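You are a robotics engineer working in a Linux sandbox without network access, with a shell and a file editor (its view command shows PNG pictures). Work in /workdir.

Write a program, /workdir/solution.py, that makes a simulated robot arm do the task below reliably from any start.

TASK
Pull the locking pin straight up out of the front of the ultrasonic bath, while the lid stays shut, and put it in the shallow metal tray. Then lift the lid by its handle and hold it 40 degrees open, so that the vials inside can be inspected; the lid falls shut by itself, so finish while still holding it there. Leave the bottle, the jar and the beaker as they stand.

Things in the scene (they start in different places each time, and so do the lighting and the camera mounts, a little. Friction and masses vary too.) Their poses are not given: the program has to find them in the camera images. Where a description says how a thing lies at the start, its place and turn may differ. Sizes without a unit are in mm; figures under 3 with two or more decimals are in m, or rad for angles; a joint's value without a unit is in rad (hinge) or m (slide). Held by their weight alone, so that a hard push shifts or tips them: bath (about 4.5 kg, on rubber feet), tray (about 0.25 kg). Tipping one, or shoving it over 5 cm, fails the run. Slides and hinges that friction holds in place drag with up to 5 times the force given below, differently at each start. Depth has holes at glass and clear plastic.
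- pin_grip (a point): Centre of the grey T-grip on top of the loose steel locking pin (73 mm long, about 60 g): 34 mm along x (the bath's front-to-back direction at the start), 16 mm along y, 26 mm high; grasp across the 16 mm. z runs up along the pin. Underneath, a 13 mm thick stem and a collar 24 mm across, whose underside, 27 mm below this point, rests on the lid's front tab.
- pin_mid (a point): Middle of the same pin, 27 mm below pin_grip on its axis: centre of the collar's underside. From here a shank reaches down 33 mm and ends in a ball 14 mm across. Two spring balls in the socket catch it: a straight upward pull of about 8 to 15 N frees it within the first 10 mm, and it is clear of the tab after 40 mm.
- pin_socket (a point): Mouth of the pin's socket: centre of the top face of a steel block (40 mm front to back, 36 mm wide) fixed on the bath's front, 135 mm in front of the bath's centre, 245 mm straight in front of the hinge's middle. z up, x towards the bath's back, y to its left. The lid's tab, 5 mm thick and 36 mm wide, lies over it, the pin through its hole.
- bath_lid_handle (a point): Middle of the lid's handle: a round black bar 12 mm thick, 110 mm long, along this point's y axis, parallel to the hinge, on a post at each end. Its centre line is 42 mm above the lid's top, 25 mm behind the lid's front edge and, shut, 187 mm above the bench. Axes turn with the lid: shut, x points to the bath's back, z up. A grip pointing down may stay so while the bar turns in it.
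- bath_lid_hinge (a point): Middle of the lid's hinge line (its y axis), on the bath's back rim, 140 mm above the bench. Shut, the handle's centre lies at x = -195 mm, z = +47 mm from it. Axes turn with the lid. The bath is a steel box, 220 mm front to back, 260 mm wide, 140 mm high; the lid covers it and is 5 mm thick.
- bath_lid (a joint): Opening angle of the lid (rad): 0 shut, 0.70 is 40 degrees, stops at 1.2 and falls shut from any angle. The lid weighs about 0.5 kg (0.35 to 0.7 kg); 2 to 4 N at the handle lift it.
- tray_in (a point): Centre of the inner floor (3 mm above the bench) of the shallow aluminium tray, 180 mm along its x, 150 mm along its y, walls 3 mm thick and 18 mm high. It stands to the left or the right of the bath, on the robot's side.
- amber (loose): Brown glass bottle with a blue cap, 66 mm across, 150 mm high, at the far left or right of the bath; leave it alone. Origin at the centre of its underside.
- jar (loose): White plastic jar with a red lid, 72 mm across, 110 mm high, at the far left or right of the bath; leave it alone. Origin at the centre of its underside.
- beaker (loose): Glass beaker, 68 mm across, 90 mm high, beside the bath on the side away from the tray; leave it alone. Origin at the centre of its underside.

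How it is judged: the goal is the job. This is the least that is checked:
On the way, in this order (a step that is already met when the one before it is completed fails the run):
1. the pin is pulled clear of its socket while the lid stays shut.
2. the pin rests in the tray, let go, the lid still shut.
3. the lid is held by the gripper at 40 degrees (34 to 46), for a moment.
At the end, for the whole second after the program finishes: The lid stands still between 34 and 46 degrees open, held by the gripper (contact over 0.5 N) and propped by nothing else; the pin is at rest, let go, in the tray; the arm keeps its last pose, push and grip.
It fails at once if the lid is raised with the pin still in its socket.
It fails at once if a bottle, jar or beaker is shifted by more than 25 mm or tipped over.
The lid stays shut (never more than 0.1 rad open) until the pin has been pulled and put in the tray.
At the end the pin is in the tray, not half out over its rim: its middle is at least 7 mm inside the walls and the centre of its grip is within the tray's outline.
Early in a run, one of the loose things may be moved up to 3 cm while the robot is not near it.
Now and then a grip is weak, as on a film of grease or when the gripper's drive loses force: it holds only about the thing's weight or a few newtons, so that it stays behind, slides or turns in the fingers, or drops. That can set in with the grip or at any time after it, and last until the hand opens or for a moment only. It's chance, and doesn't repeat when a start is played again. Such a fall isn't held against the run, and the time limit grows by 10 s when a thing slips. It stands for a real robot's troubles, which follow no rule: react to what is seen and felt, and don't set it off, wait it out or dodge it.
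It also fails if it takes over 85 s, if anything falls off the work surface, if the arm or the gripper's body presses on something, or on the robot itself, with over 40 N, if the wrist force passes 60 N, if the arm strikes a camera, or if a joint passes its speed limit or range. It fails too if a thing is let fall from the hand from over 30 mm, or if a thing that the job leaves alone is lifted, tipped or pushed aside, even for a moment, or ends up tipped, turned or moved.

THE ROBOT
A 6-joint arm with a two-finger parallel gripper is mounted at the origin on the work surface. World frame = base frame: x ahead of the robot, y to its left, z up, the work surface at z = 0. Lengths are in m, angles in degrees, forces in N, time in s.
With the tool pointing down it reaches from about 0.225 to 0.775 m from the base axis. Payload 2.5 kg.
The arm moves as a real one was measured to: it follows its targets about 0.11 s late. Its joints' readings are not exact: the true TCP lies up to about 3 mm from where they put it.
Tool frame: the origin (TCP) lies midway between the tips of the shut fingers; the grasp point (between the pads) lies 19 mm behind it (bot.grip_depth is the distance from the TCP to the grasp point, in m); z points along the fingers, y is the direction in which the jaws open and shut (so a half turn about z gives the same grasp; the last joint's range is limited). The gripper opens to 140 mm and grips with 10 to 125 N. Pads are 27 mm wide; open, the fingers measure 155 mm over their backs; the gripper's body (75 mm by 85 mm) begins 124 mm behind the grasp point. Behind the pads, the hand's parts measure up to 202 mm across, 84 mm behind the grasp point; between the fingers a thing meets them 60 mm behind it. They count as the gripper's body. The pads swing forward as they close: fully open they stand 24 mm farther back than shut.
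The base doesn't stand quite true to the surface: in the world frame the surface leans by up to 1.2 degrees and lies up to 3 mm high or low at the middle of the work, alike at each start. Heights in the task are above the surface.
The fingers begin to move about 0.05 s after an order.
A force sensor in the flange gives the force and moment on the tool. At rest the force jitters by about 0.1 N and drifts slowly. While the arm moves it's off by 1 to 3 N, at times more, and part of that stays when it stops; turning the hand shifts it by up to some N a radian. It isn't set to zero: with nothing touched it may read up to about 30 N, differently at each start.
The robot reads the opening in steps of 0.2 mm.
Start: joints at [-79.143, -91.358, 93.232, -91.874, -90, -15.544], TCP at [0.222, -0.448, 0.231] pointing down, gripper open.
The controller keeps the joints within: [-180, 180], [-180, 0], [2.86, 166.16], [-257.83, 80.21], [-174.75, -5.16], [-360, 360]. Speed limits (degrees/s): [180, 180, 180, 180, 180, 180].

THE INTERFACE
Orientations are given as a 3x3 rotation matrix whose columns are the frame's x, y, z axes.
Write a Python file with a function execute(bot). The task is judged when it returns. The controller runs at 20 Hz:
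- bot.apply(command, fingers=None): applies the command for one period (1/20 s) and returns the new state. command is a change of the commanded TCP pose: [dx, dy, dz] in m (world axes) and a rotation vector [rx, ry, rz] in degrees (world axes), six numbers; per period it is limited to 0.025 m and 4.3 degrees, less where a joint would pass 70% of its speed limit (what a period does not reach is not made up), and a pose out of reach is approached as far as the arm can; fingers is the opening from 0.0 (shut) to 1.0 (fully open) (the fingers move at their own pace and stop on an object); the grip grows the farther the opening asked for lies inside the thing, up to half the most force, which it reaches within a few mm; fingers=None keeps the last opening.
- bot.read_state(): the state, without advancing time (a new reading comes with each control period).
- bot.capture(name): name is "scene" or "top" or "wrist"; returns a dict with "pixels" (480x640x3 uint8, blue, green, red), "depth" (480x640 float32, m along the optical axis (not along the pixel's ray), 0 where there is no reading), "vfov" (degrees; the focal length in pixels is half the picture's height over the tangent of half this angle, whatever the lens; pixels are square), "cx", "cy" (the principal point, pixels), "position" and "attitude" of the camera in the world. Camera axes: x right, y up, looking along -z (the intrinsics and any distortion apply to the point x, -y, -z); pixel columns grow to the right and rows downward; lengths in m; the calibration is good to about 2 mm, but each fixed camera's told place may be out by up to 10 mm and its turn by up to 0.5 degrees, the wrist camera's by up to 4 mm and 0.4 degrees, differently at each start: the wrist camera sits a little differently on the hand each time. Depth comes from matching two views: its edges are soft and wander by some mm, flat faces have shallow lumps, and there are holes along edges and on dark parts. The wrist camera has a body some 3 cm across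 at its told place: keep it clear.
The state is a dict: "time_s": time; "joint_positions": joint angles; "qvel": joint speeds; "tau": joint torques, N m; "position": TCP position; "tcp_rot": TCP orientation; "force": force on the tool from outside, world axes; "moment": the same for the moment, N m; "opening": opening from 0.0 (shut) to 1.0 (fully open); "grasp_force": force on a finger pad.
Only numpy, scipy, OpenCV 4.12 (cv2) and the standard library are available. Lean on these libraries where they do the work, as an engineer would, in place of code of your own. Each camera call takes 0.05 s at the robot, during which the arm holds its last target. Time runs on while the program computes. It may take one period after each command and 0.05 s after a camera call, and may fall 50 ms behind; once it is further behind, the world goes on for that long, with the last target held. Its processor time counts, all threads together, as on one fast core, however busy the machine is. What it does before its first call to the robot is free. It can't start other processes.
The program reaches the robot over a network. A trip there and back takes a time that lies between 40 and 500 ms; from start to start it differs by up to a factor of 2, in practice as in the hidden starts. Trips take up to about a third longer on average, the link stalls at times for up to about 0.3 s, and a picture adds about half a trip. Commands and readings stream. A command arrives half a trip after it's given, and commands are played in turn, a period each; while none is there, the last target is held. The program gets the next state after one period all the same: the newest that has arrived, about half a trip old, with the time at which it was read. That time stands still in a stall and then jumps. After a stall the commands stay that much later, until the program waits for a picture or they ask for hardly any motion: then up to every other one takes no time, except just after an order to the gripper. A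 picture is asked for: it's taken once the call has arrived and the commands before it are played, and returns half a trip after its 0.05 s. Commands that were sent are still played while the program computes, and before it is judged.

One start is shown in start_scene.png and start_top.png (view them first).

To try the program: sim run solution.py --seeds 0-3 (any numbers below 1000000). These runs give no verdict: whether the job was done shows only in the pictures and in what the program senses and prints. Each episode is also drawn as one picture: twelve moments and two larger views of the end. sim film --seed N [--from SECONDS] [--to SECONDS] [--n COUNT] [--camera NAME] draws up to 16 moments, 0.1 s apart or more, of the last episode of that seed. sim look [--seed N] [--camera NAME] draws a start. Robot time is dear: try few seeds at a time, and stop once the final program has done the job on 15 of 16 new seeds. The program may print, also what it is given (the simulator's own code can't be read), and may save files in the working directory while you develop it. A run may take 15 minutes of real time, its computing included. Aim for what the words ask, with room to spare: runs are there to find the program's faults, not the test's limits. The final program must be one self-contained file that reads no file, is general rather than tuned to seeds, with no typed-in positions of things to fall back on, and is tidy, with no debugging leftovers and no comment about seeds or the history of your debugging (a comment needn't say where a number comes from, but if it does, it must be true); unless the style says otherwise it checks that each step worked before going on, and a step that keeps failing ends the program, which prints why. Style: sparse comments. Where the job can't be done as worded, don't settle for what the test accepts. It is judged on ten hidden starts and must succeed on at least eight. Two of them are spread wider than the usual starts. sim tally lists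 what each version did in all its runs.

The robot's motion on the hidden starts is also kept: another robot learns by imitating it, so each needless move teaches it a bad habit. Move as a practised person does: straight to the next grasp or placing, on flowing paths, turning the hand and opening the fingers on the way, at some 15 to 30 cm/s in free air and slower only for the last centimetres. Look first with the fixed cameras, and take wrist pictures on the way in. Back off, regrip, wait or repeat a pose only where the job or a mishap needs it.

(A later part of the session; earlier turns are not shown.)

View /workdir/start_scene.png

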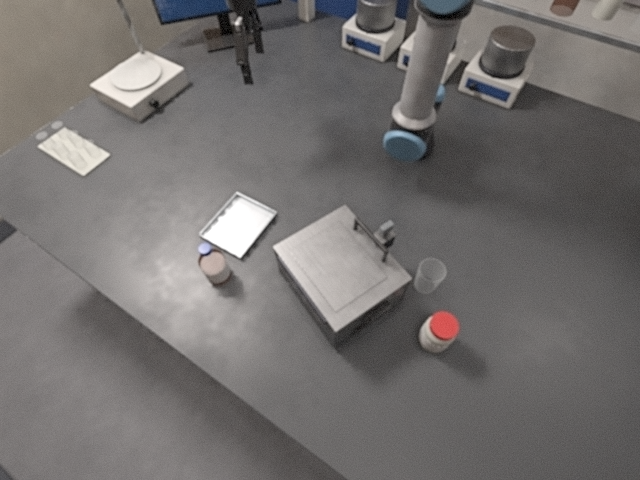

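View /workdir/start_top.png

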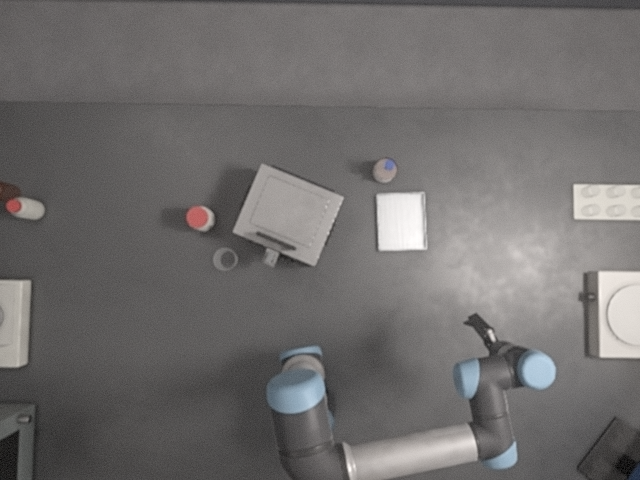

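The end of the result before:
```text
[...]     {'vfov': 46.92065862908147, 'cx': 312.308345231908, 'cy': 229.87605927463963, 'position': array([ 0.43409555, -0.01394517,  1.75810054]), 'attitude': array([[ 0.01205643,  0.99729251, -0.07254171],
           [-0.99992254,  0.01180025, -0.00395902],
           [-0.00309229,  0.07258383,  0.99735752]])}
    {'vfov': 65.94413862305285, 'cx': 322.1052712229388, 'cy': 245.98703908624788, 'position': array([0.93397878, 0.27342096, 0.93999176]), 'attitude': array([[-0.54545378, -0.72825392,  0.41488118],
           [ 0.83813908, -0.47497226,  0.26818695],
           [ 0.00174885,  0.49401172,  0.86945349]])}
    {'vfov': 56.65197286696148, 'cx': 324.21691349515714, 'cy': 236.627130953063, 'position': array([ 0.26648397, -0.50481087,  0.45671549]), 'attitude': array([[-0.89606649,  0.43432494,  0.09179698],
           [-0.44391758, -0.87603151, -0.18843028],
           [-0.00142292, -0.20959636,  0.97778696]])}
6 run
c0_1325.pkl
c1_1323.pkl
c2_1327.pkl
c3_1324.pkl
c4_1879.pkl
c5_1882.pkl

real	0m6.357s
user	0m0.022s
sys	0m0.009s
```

```bash
cd /workdir; cat > viz.py <<'E'
import pickle,glob,cv2,numpy as np
def cloud(c):
    f=240/np.tan(np.radians(c['vfov'])/2)
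    v,u=np.mgrid[:480,:640]
    d=c['depth']
    p=np.stack([(u-c['cx'])/f*d,-(v-c['cy'])/f*d,-d],-1)
    P=p@c['attitude'].T+c['position']
    P[d<=0]=np.nan
    return P
def col(z,lo,hi):
    im=cv2.applyColorMap((np.clip(np.nan_to_num((z-lo)/(hi-lo)),0,1)*255).astype(np.uint8),cv2.COLORMAP_TURBO)
    im[np.isnan(z)]=255
    return im
if __name__=='__main__':
  rows=[]
  for f in sorted(glob.glob('data/c*'))[:4]:
    d=pickle.load(open(f,'rb'))
    r=[]
    for n,sl in(('top',np.s_[110:350,150:470]),('scene',np.s_[170:410,160:520])):
        z=cloud(d[n])[...,2]
        r+=[d[n]['pixels'][sl],col(z,-.02,.2)[sl],col(z,-.03,.03)[sl]]
    rows.append(np.hstack(r))
  cv2.imwrite('m.png',np.vstack(rows))
E
python3 viz.py
```

View /workdir/m.png

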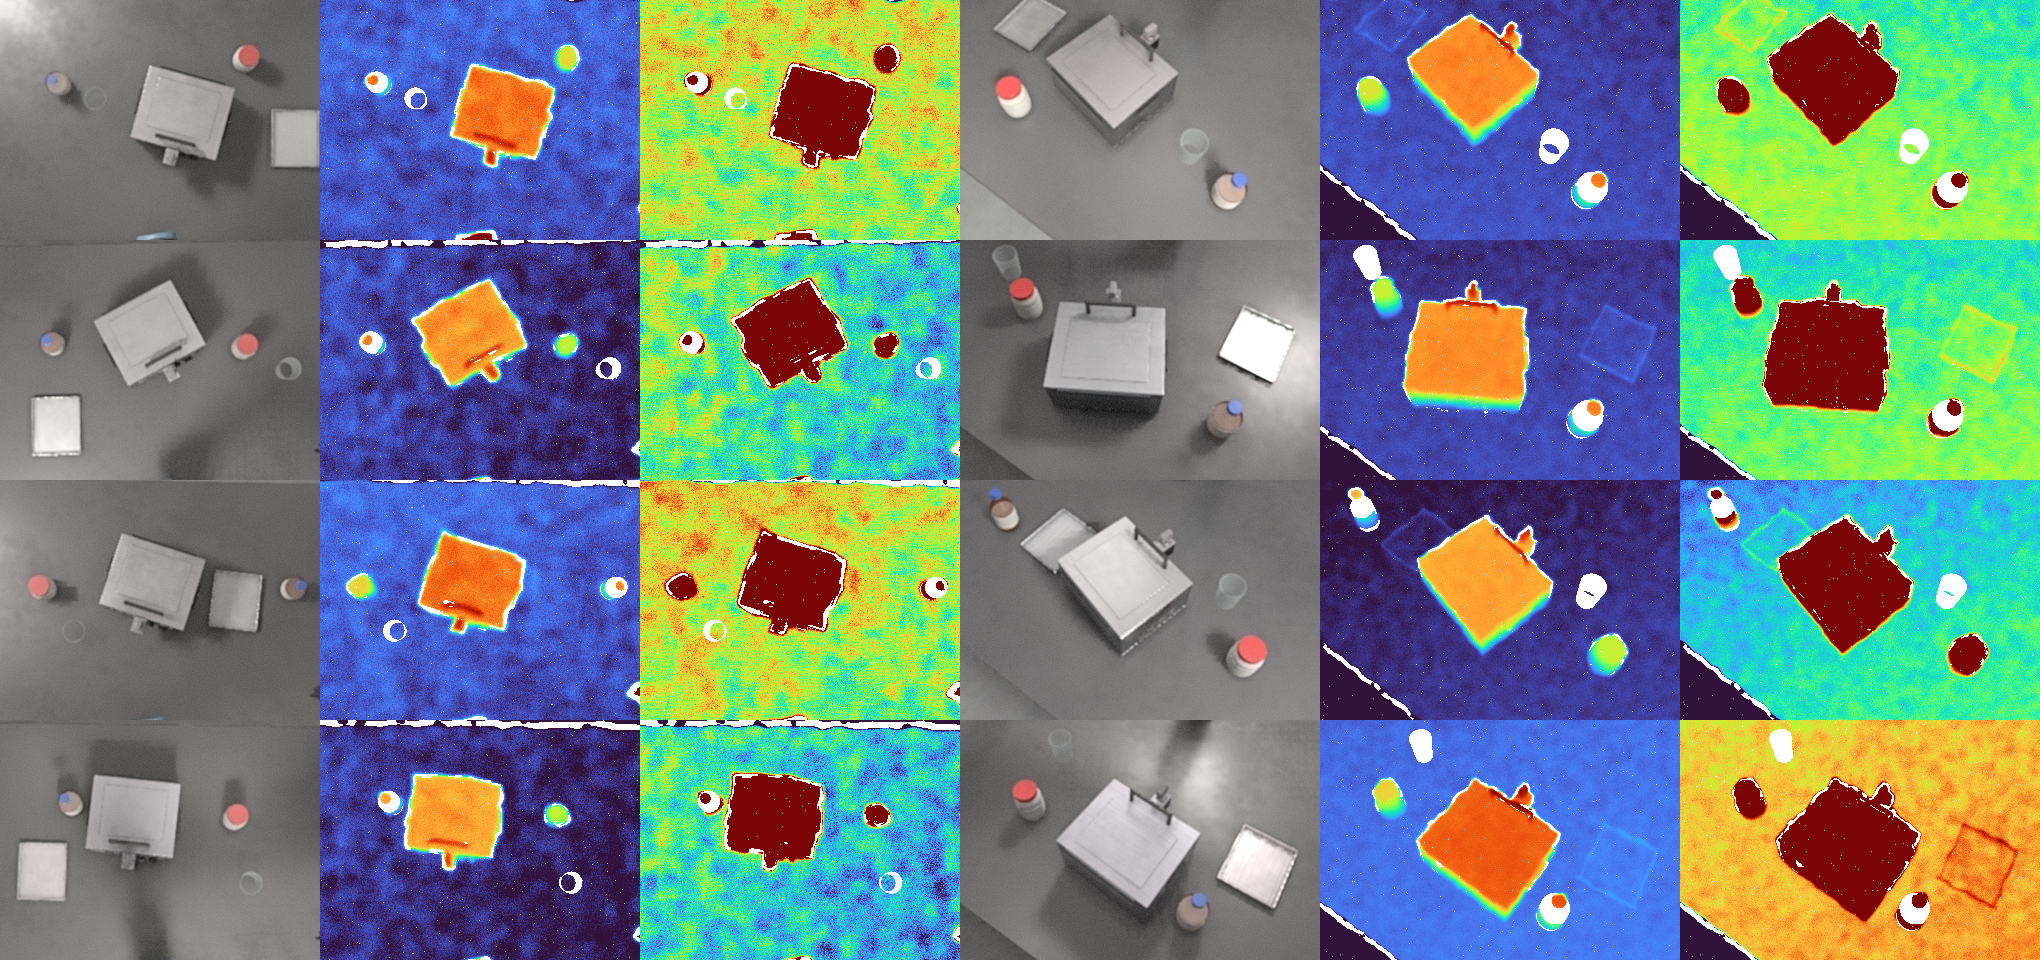

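```bash
cd /workdir; cat > k.py <<'E'
import numpy as np,pickle,glob
from viz import cloud
def fk(q):
    d=[.1625,0,0,.1333,.0997,.0996];a=[0,-.425,-.3922,0,0,0];al=[90,0,0,90,-90,0]
    T=np.eye(4)
    for t,dd,aa,l in zip(np.radians(q),d,a,np.radians(al)):
        c,s=np.cos(t),np.sin(t)
        T=T@np.array([[c,-s*np.cos(l),s*np.sin(l),aa*c],[s,c*np.cos(l),-c*np.sin(l),aa*s],[0,np.sin(l),np.cos(l),dd],[0,0,0,1]])
        print(T[:3,3].round(4))
    return T
print(fk([-79.143, -91.358, 93.232, -91.874, -90, -15.544]).round(4))
for f in sorted(glob.glob('data/c*')):
    d=pickle.load(open(f,'rb'))
    for n in('top','scene','wrist'):
        P=cloud(d[n]).reshape(-1,3); P=P[(abs(P[:,2])<.04)&(P[:,0]>.1)&(P[:,0]<.75)&(abs(P[:,1])<.6)]
        A=np.c_[P[:,0]-.45,P[:,1],np.ones(len(P))];m=np.ones(len(P),bool)
        for i in range(4):
            w=np.linalg.lstsq(A[m],P[m,2],rcond=None)[0];r=P[:,2]-A@w;m=abs(r)<2.5*r[m].std()
        print(n,np.degrees(w[:2]).round(2),(w[2]*1e3).round(1),(r[m].std()*1e3).round(1),end=' | ')
    print()
s=d['s'];c=d['wrist'];print(s['tcp_rot'].T@(c['position']-s['position']),s['tcp_rot'].T@c['attitude'])
import cv2
from viz import col
ims=[]
for f in sorted(glob.glob('data/c*'))[:3]:
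    d=pickle.load(open(f,'rb'));z=cloud(d['wrist'])[...,2]
    ims.append(np.hstack([d['wrist']['pixels'],col(z,.2,.4)]))
cv2.imwrite('m.png',np.vstack(ims))
E
python3 k.py; for s in $(seq 100 123); do sim look --seed $s --camera top >/dev/null; done; python3 -c "
import cv2,numpy as np
im=[cv2.imread(f'pics/look_{i}.png')[90:400,100:540] for i in range(9,33)]
cv2.imwrite('m2.png',np.vstack([np.hstack(im[i:i+4]) for i in range(0,24,4)]))"
```

View /workdir/m.png

View /workdir/m2.png

```text
[0.     0.     0.1625]
[ 0.0019 -0.0099  0.5874]
[-0.0719  0.3751  0.5746]
[-0.2029  0.35    0.5746]
[-0.2216  0.4479  0.5746]
[-0.2216  0.4479  0.475 ]
[[ 0.8957  0.4447 -0.     -0.2216]
 [ 0.4447 -0.8957  0.      0.4479]
 [-0.     -0.     -1.      0.475 ]
 [ 0.      0.      0.      1.    ]]
top [0.67 0.02] 1.4 5.4 | scene [0.67 0.18] -4.7 2.2 | wrist [0.89 0.41] 1.6 1.2 | 
top [0.38 0.76] -9.5 5.4 | scene [0.58 0.54] -7.6 2.2 | wrist [0.57 0.37] 1.5 0.9 | 
top [0.72 0.42] 1.6 5.4 | scene [0.46 0.72] -13.8 2.3 | wrist [0.42 0.18] -1.3 0.9 | 
top [0.43 0.62] -13.2 5.4 | scene [0.17 0.34] 9.7 2.3 | wrist [0.54 0.38] -2.9 0.9 | 
top [0.47 0.39] 1.0 5.3 | scene [0.33 0.08] 2.3 2.2 | wrist [0.56 0.26] -1.7 0.9 | 
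top [0.67 0.09] -2.2 5.5 | scene [0.73 0.48] -1.5 2.2 | wrist [0.71 0.37] 1.5 1.2 | 
[ 0.07064593 -0.01421999 -0.2255169 ] [[-8.17894354e-04  9.77788007e-01  2.09594713e-01]
 [ 9.99998630e-01  4.98119080e-04  1.57846716e-03]
 [ 1.43900313e-03  2.09595717e-01 -9.77787075e-01]]
```

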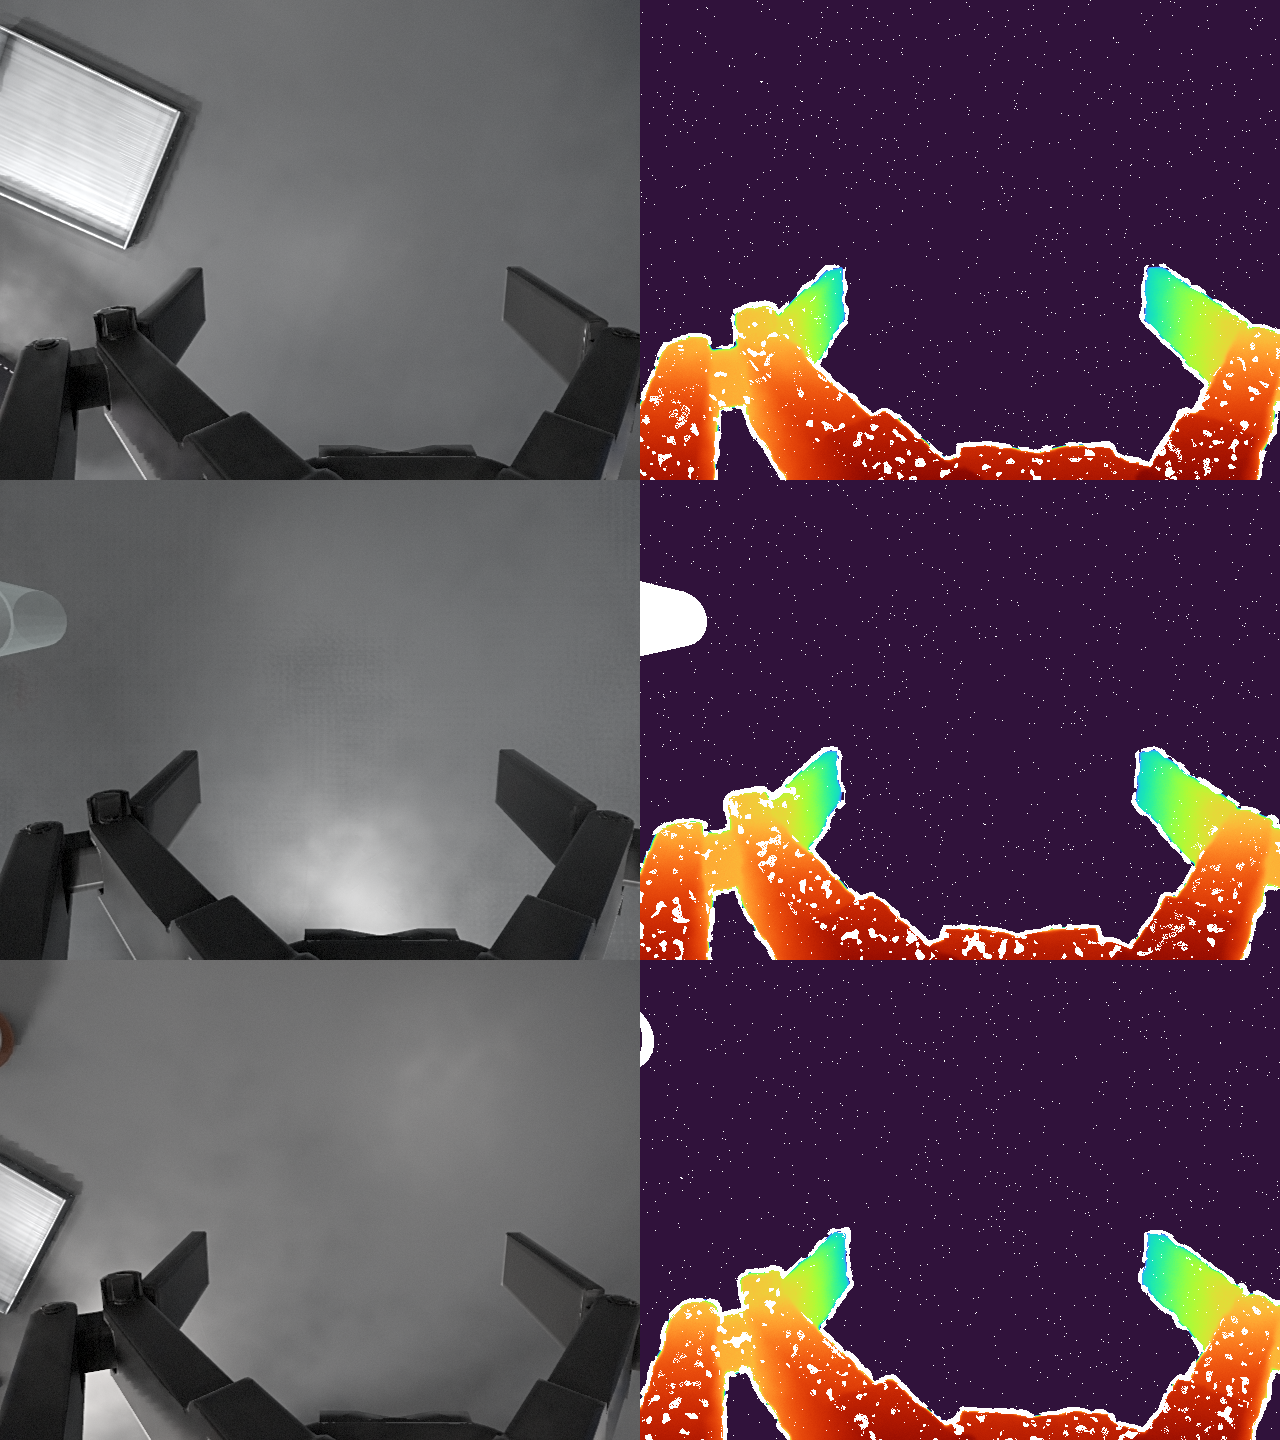

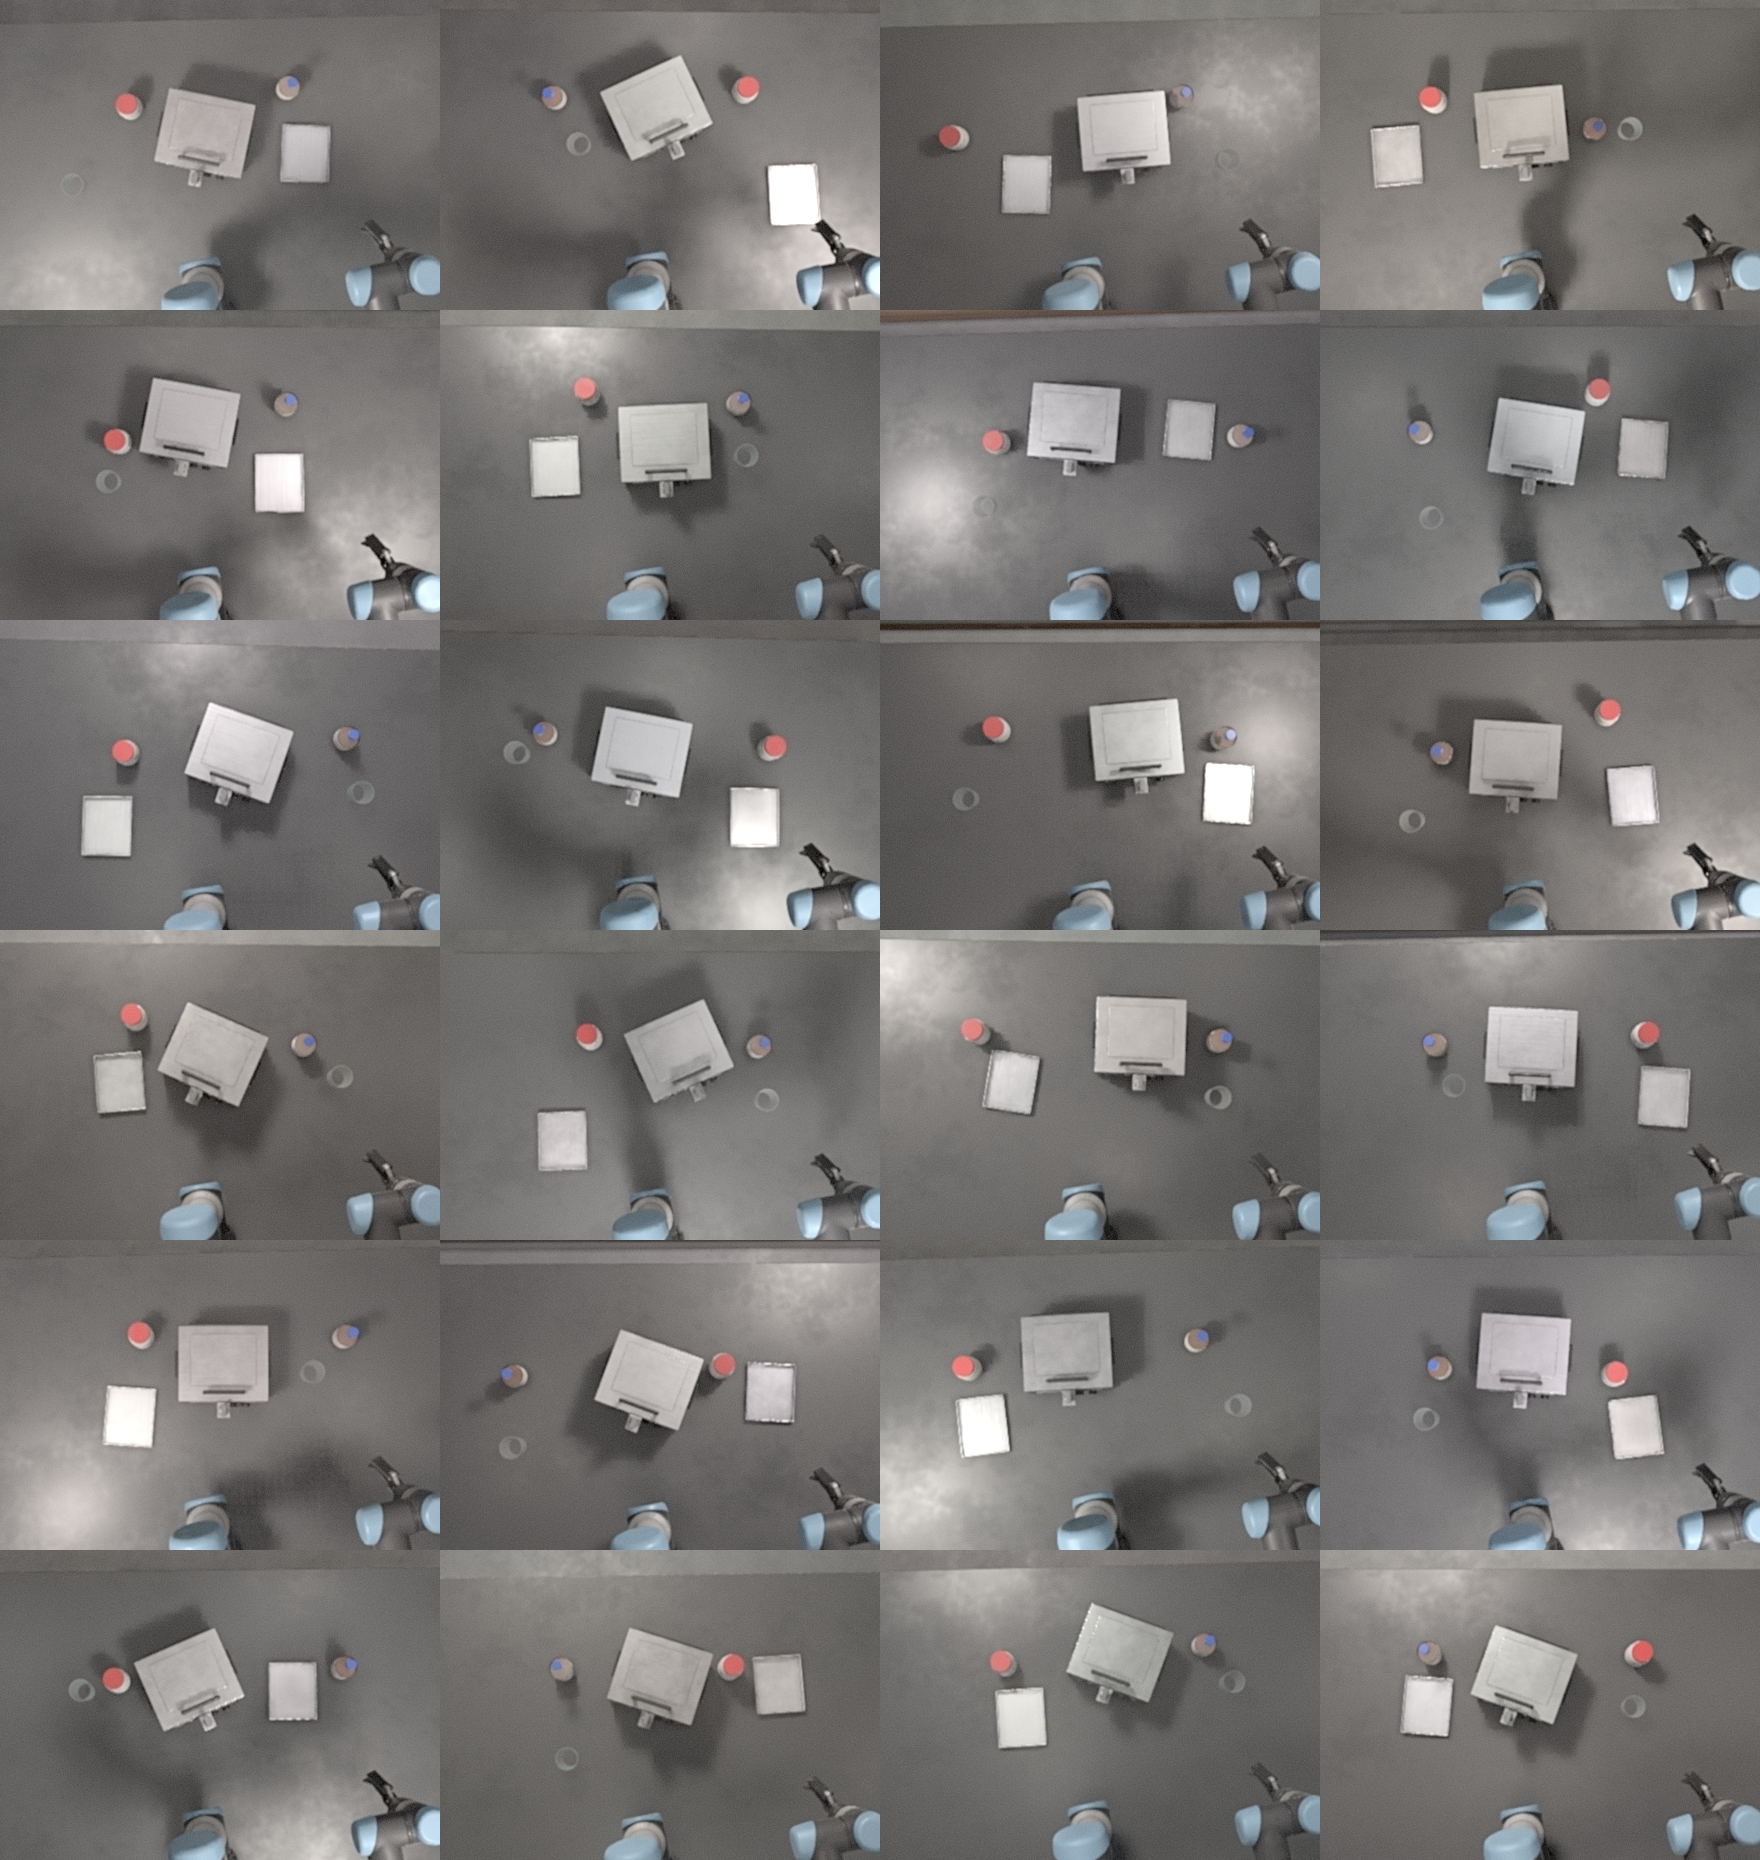

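```bash
cd /workdir; cat > core.py <<'E'
import cv2
import numpy as np
from scipy import ndimage, optimize
from scipy.spatial.transform import Rotation, Slerp

cv2.setNumThreads(1)

DT = 0.05
UP = np.array([0.0, 0.0, 1.0])
MAX_OPENING = 0.140

# Bath frame: origin on the bench under the bath's centre, x to its back, z up.
LID_HALF = np.array([0.110, 0.130])
LID_TOP = 0.145
HINGE = np.array([0.110, 0.0, 0.140])
HANDLE = np.array([-0.085, 0.0, 0.187])
PIN_GRIP = np.array([-0.135, 0.0, 0.172])
TRAY_HALF = np.array([0.090, 0.075])
TRAY_FLOOR, TRAY_RIM = 0.003, 0.018


class Failure(Exception):
    pass


def rot(axis, degrees):
    return Rotation.from_euler(axis, degrees, degrees=True).as_matrix()


def hand_attitude(yaw, lean=0.0):
    """Hand pointing down, its camera side facing `yaw`, its body leaning that way by `lean`."""
    return rot("z", yaw) @ rot("y", lean) @ rot("x", 180)


def wrap(degrees, period=360.0):
    return (degrees + period / 2) % period - period / 2


class Frame:
    def __init__(self, origin, axes):
        self.origin, self.axes = np.asarray(origin, float), axes

    def world(self, points):
        return np.asarray(points) @ self.axes.T + self.origin

    def local(self, points):
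        return (np.asarray(points) - self.origin) @ self.axes

    def moved(self, x=0.0, y=0.0, z=0.0, yaw=0.0):
        return Frame(self.world([x, y, z]), self.axes @ rot("z", yaw))

    @property
    def yaw(self):
        return np.degrees(np.arctan2(self.axes[1, 0], self.axes[0, 0]))


def plane_frame(slope_x, slope_y, height):
    normal = np.array([-slope_x, -slope_y, 1.0])
    return Frame([0, 0, height], Rotation.align_vectors([normal], [UP])[0].as_matrix())


def fit_plane(points):
    design = np.c_[points[:, :2], np.ones(len(points))]
    keep = np.ones(len(points), bool)
    for _ in range(4):
        plane = np.linalg.lstsq(design[keep], points[keep, 2], rcond=None)[0]
        error = np.abs(points[:, 2] - design @ plane)
        keep = error < 3.5 * np.median(error)
    return plane


class View:
    def __init__(self, shot, shift=0.0):
        self.pixels, self.depth = shot["pixels"], shot["depth"]
        self.grey = cv2.cvtColor(self.pixels, cv2.COLOR_BGR2GRAY).astype(np.float32)
        self.focal = self.depth.shape[0] / 2 / np.tan(np.radians(shot["vfov"]) / 2)
        self.centre = np.array([shot["cx"], shot["cy"]])
        self.camera = Frame(shot["position"] + shift, shot["attitude"] * [1, -1, -1])

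    def cloud(self, step=1):
        v, u = np.nonzero(self.depth[::step, ::step] > 0)
        u, v = u * step, v * step
        rays = np.c_[(u - self.centre[0]) / self.focal, (v - self.centre[1]) / self.focal, np.ones(len(u))]
        return self.camera.world(rays * self.depth[v, u, None])

    def project(self, points):
        local = self.camera.local(points)
        return local[..., :2] / local[..., 2:] * self.focal + self.centre

    def sample(self, points):
        uv = self.project(points).astype(np.float32)
        return cv2.remap(self.grey, uv, None, cv2.INTER_LINEAR, borderMode=cv2.BORDER_REPLICATE)

    def rectify(self, frame, half, cell, image=None, interpolation=cv2.INTER_LINEAR):
        """Picture of the frame's xy plane: columns along x, rows along y, the origin in the middle."""
        count = np.round(np.asarray(half) / cell).astype(int)
        corners = np.array([[-1, -1], [1, -1], [1, 1], [-1, 1]]) * count
        seen = self.project(frame.world(np.c_[corners * cell, np.zeros(4)]))
        warp = cv2.getPerspectiveTransform(np.float32(corners + count), np.float32(seen))
        return cv2.warpPerspective(self.grey if image is None else image, warp, tuple(2 * count + 1),
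                                   flags=interpolation | cv2.WARP_INVERSE_MAP)

    def bench_plane(self):
        points = self.cloud(6)
        x, y, z = points.T
        return fit_plane(points[(np.abs(z) < 0.04) & (x > 0.1) & (x < 0.75) & (np.abs(y) < 0.65)])


def height_map(points, half, cell):
    """Highest point per cell, laid out like View.rectify; NaN where nothing is seen."""
    count = np.round(np.asarray(half) / cell).astype(int)
    index = np.round(points[:, :2] / cell).astype(int) + count
    inside = np.all((index >= 0) & (index <= 2 * count), axis=1)
    heights = np.full((2 * count[1] + 1, 2 * count[0] + 1), -np.inf, np.float32)
    np.maximum.at(heights, (index[inside, 1], index[inside, 0]), points[inside, 2])
    return np.where(np.isfinite(heights), heights, np.nan)


def near(points, centre, half):
    return np.all(np.abs(points - centre) < half, axis=1)


def find_bath(view, bench):
    """Rough x, y and yaw of the bath from the outline of its lid."""
    cell, half = 0.005, np.array([1.0, 0.6])
    points = bench.local(view.cloud())
    points = points[(points[:, 2] > LID_TOP - 0.025) & (points[:, 2] < 0.22) & (points[:, 0] > 0.15)]
    mask = np.isfinite(height_map(points, half, cell)).astype(np.uint8)
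    mask = cv2.morphologyEx(mask, cv2.MORPH_CLOSE, np.ones((3, 3), np.uint8))
    outlines, _ = cv2.findContours(mask, cv2.RETR_EXTERNAL, cv2.CHAIN_APPROX_NONE)
    cv2.drawContours(mask, outlines, -1, 1, cv2.FILLED)
    mask = cv2.morphologyEx(mask, cv2.MORPH_OPEN, cv2.getStructuringElement(cv2.MORPH_ELLIPSE, (19, 19)))
    outlines, _ = cv2.findContours(mask, cv2.RETR_EXTERNAL, cv2.CHAIN_APPROX_NONE)
    misfit = [abs(cv2.contourArea(o) * cell ** 2 / (4 * LID_HALF.prod()) - 1) for o in outlines]
    if not misfit or min(misfit) > 0.3:
        return None
    outline = outlines[np.argmin(misfit)][:, 0] * cell - half
    centre, _, angle = cv2.minAreaRect(np.float32(outline))

    def front_evidence(yaw):
        local = Frame([*centre, 0], rot("z", yaw)).local(points)
        raised = local[local[:, 2] > LID_TOP + 0.015]
        return near(raised, HANDLE, [0.02, 0.06, 0.04]).sum() + near(local, PIN_GRIP - [0.01, 0, 0], [0.02, 0.025, 0.05]).sum()

    def distance(pose):
        local = (outline - pose[:2]) @ rot("z", pose[2])[:2, :2]
        return (np.abs(local) - LID_HALF).max(axis=1) - pose[3]

    yaw = wrap(max(angle + 90.0 * np.arange(4), key=front_evidence))
    return optimize.least_squares(distance, [*centre, yaw, 0], loss="soft_l1", f_scale=0.003, x_scale=[1, 1, 500, 1]).x[:3]


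def match_tray(picture, usable, cell, yaws):
    """Best bright tray-sized rectangle in a rectified picture: (score, x, y, yaw)."""
    logged = cv2.GaussianBlur(np.log(picture + 10), (0, 0), 1.0)
    middle = (np.array(picture.shape[::-1]) - 1) / 2
    a, b = np.round(TRAY_HALF / cell).astype(int)
    best = (-np.inf, 0, 0, 0)
    for yaw in yaws:
        turn = cv2.getRotationMatrix2D(tuple(middle), float(yaw), 1.0)
        image = cv2.warpAffine(logged, turn, picture.shape[::-1], borderMode=cv2.BORDER_REPLICATE)
        allowed = cv2.warpAffine(usable, turn, picture.shape[::-1], flags=cv2.INTER_NEAREST)
        across_x = cv2.blur(np.clip(np.roll(image, -2, 1) - np.roll(image, 2, 1), -0.4, 0.4), (1, 2 * b - 3))
        across_y = cv2.blur(np.clip(np.roll(image, -2, 0) - np.roll(image, 2, 0), -0.4, 0.4), (2 * a - 3, 1))
        sides = [np.roll(across_x, a, 1), -np.roll(across_x, -a, 1), np.roll(across_y, b, 0), -np.roll(across_y, -b, 0)]
        score = np.where(allowed > 0, sum(sides) / 1.6, -1)
        row, column = np.unravel_index(score.argmax(), score.shape)
        if score[row, column] > best[0]:
            x, y = rot("z", yaw)[:2, :2] @ ([column, row] - middle) * cell
            best = (score[row, column], x, y, yaw)
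    return best


class Arm:
    ACCELERATION, TURN_RATE = 0.7, 75.0

    def __init__(self, bot):
        self.bot = bot
        self.state = bot.read_state()
        self.position, self.attitude = self.state["position"].copy(), self.state["tcp_rot"].copy()

    def step(self, position=None, attitude=None, gap=None):
        position = self.position if position is None else position
        attitude = self.attitude if attitude is None else attitude
        turn = Rotation.from_matrix(attitude @ self.attitude.T).as_rotvec(degrees=True)
        self.state = self.bot.apply([*(position - self.position), *turn], None if gap is None else gap / MAX_OPENING)
        self.position, self.attitude = position, attitude

    def wait(self, seconds):
        for _ in range(round(seconds / DT)):
            self.step()

    def plan(self, legs, blend):
        """Poses, one per period, through legs of (position, attitude, speed) with rounded corners."""
        corners = np.array([self.position] + [leg[0] for leg in legs])
        attitudes = Rotation.from_matrix([self.attitude] + [leg[1] for leg in legs])
        speeds = np.array([leg[2] for leg in legs])
        turns = np.degrees((attitudes[1:] * attitudes[:-1].inv()).magnitude())
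        lengths = np.maximum(np.linalg.norm(np.diff(corners, axis=0), axis=1), turns / self.TURN_RATE * speeds) + 1e-6
        knots = np.r_[0, np.cumsum(lengths)]
        s = np.linspace(0, knots[-1], int(knots[-1] / 0.001) + 3)
        poses = np.c_[corners, attitudes.as_quat()]
        for k in range(1, len(poses)):
            poses[k, 3:] *= np.sign(poses[k, 3:] @ poses[k - 1, 3:])
        path = np.stack([np.interp(s, knots, column) for column in poses.T], axis=1)
        slopes = np.diff(poses, axis=0) / lengths[:, None]
        room = lengths * np.r_[0.9, np.full(len(legs), 0.5)][:len(legs)]
        room[-1] = 0.9 * lengths[-1]
        for k in range(1, len(legs)):
            radius = min(blend, room[k - 1], room[k])
            inside = np.maximum(radius - np.abs(s - knots[k]), 0)
            path += np.outer(inside ** 2 / (4 * radius), slopes[k] - slopes[k - 1])
        ds = s[1]
        bend = np.linalg.norm(np.gradient(np.gradient(path[:, :3], ds, axis=0), ds, axis=0), axis=1)
        limit = speeds[np.clip(np.searchsorted(knots, s) - 1, 0, len(legs) - 1)] ** 2
        limit = np.minimum(limit, 1.5 * self.ACCELERATION / (bend + 1e-6))
        limit[[0, -1]] = 0
        gain = 2 * self.ACCELERATION * s
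        limit = np.minimum.accumulate(limit - gain) + gain
        limit = np.minimum.accumulate((limit + gain)[::-1])[::-1] - gain
        speed = np.sqrt(np.maximum(limit, 0))
        times = np.r_[0, np.cumsum(2 * ds / (speed[1:] + speed[:-1]))]
        ticks = np.linspace(0, times[-1], int(times[-1] / DT) + 2)[1:]
        path = np.stack([np.interp(ticks, times, column) for column in path.T], axis=1)
        return zip(path[:, :3], Rotation.from_quat(path[:, 3:]).as_matrix())

    def move(self, legs, gap=None, stop=None, blend=0.06):
        """Follow the legs; False if `stop` cut the move short."""
        for position, attitude in self.plan(legs, blend):
            self.step(position, attitude, gap)
            gap = None
            if stop and stop():
                return False
        return True
E
cat > t1.py <<'E'
from core import *
import pickle,glob,time
for f in sorted(glob.glob('data/c*')):
    d=pickle.load(open(f,'rb'))
    for n in('top','scene'):
        t=time.time();v=View(d[n]);b=plane_frame(*v.bench_plane());ba=find_bath(v,b);t1=time.time()
        fr=b.moved(.42,0,.012);pic=v.rectify(fr,(.5,.66),.005)
        us=np.zeros(pic.shape,np.uint8);us[20:-20,50:-50]=1
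        tr=match_tray(pic,us,.005,range(-90,90,5))
        print(n,np.round(ba,3),np.round(tr,3)+[0,.42,0,0],round(t1-t,3),round(time.time()-t1,3))
E
python3 t1.py
```

```text
top [  0.558  -0.043 -14.467] [ 0.996  0.49  -0.405  0.   ] 0.037 0.024
scene [  0.559  -0.033 -11.4  ] [ 0.969  0.49  -0.4    0.   ] 0.024 0.024
top [ 0.629  0.057 27.978] [0.964 0.35  0.36  0.   ] 0.027 0.023
scene [ 0.642  0.039 25.571] [0.696 0.37  0.34  0.   ] 0.023 0.024
top [  0.611   0.031 -16.887] [ 0.995  0.565 -0.234 -5.   ] 0.024 0.022
scene [  0.601   0.036 -15.67 ] [  0.713   0.552  -0.231 -10.   ] 0.023 0.022
top [ 0.627  0.11  -6.445] [0.995 0.46  0.41  0.   ] 0.02 0.023
scene [ 0.622  0.105 -5.   ] [0.851 0.46  0.4   0.   ] 0.022 0.022
top [ 0.613  0.027 12.756] [ 0.989  0.389 -0.243 -5.   ] 0.018 0.023
scene [ 0.615  0.021 13.626] [ 0.922  0.388 -0.253 -5.   ] 0.02 0.022
top [ 0.595 -0.031 11.603] [ 0.943  0.412 -0.427  5.   ] 0.02 0.022
scene [ 0.603 -0.023 13.05 ] [ 0.805  0.407 -0.423  5.   ] 0.022 0.022
```

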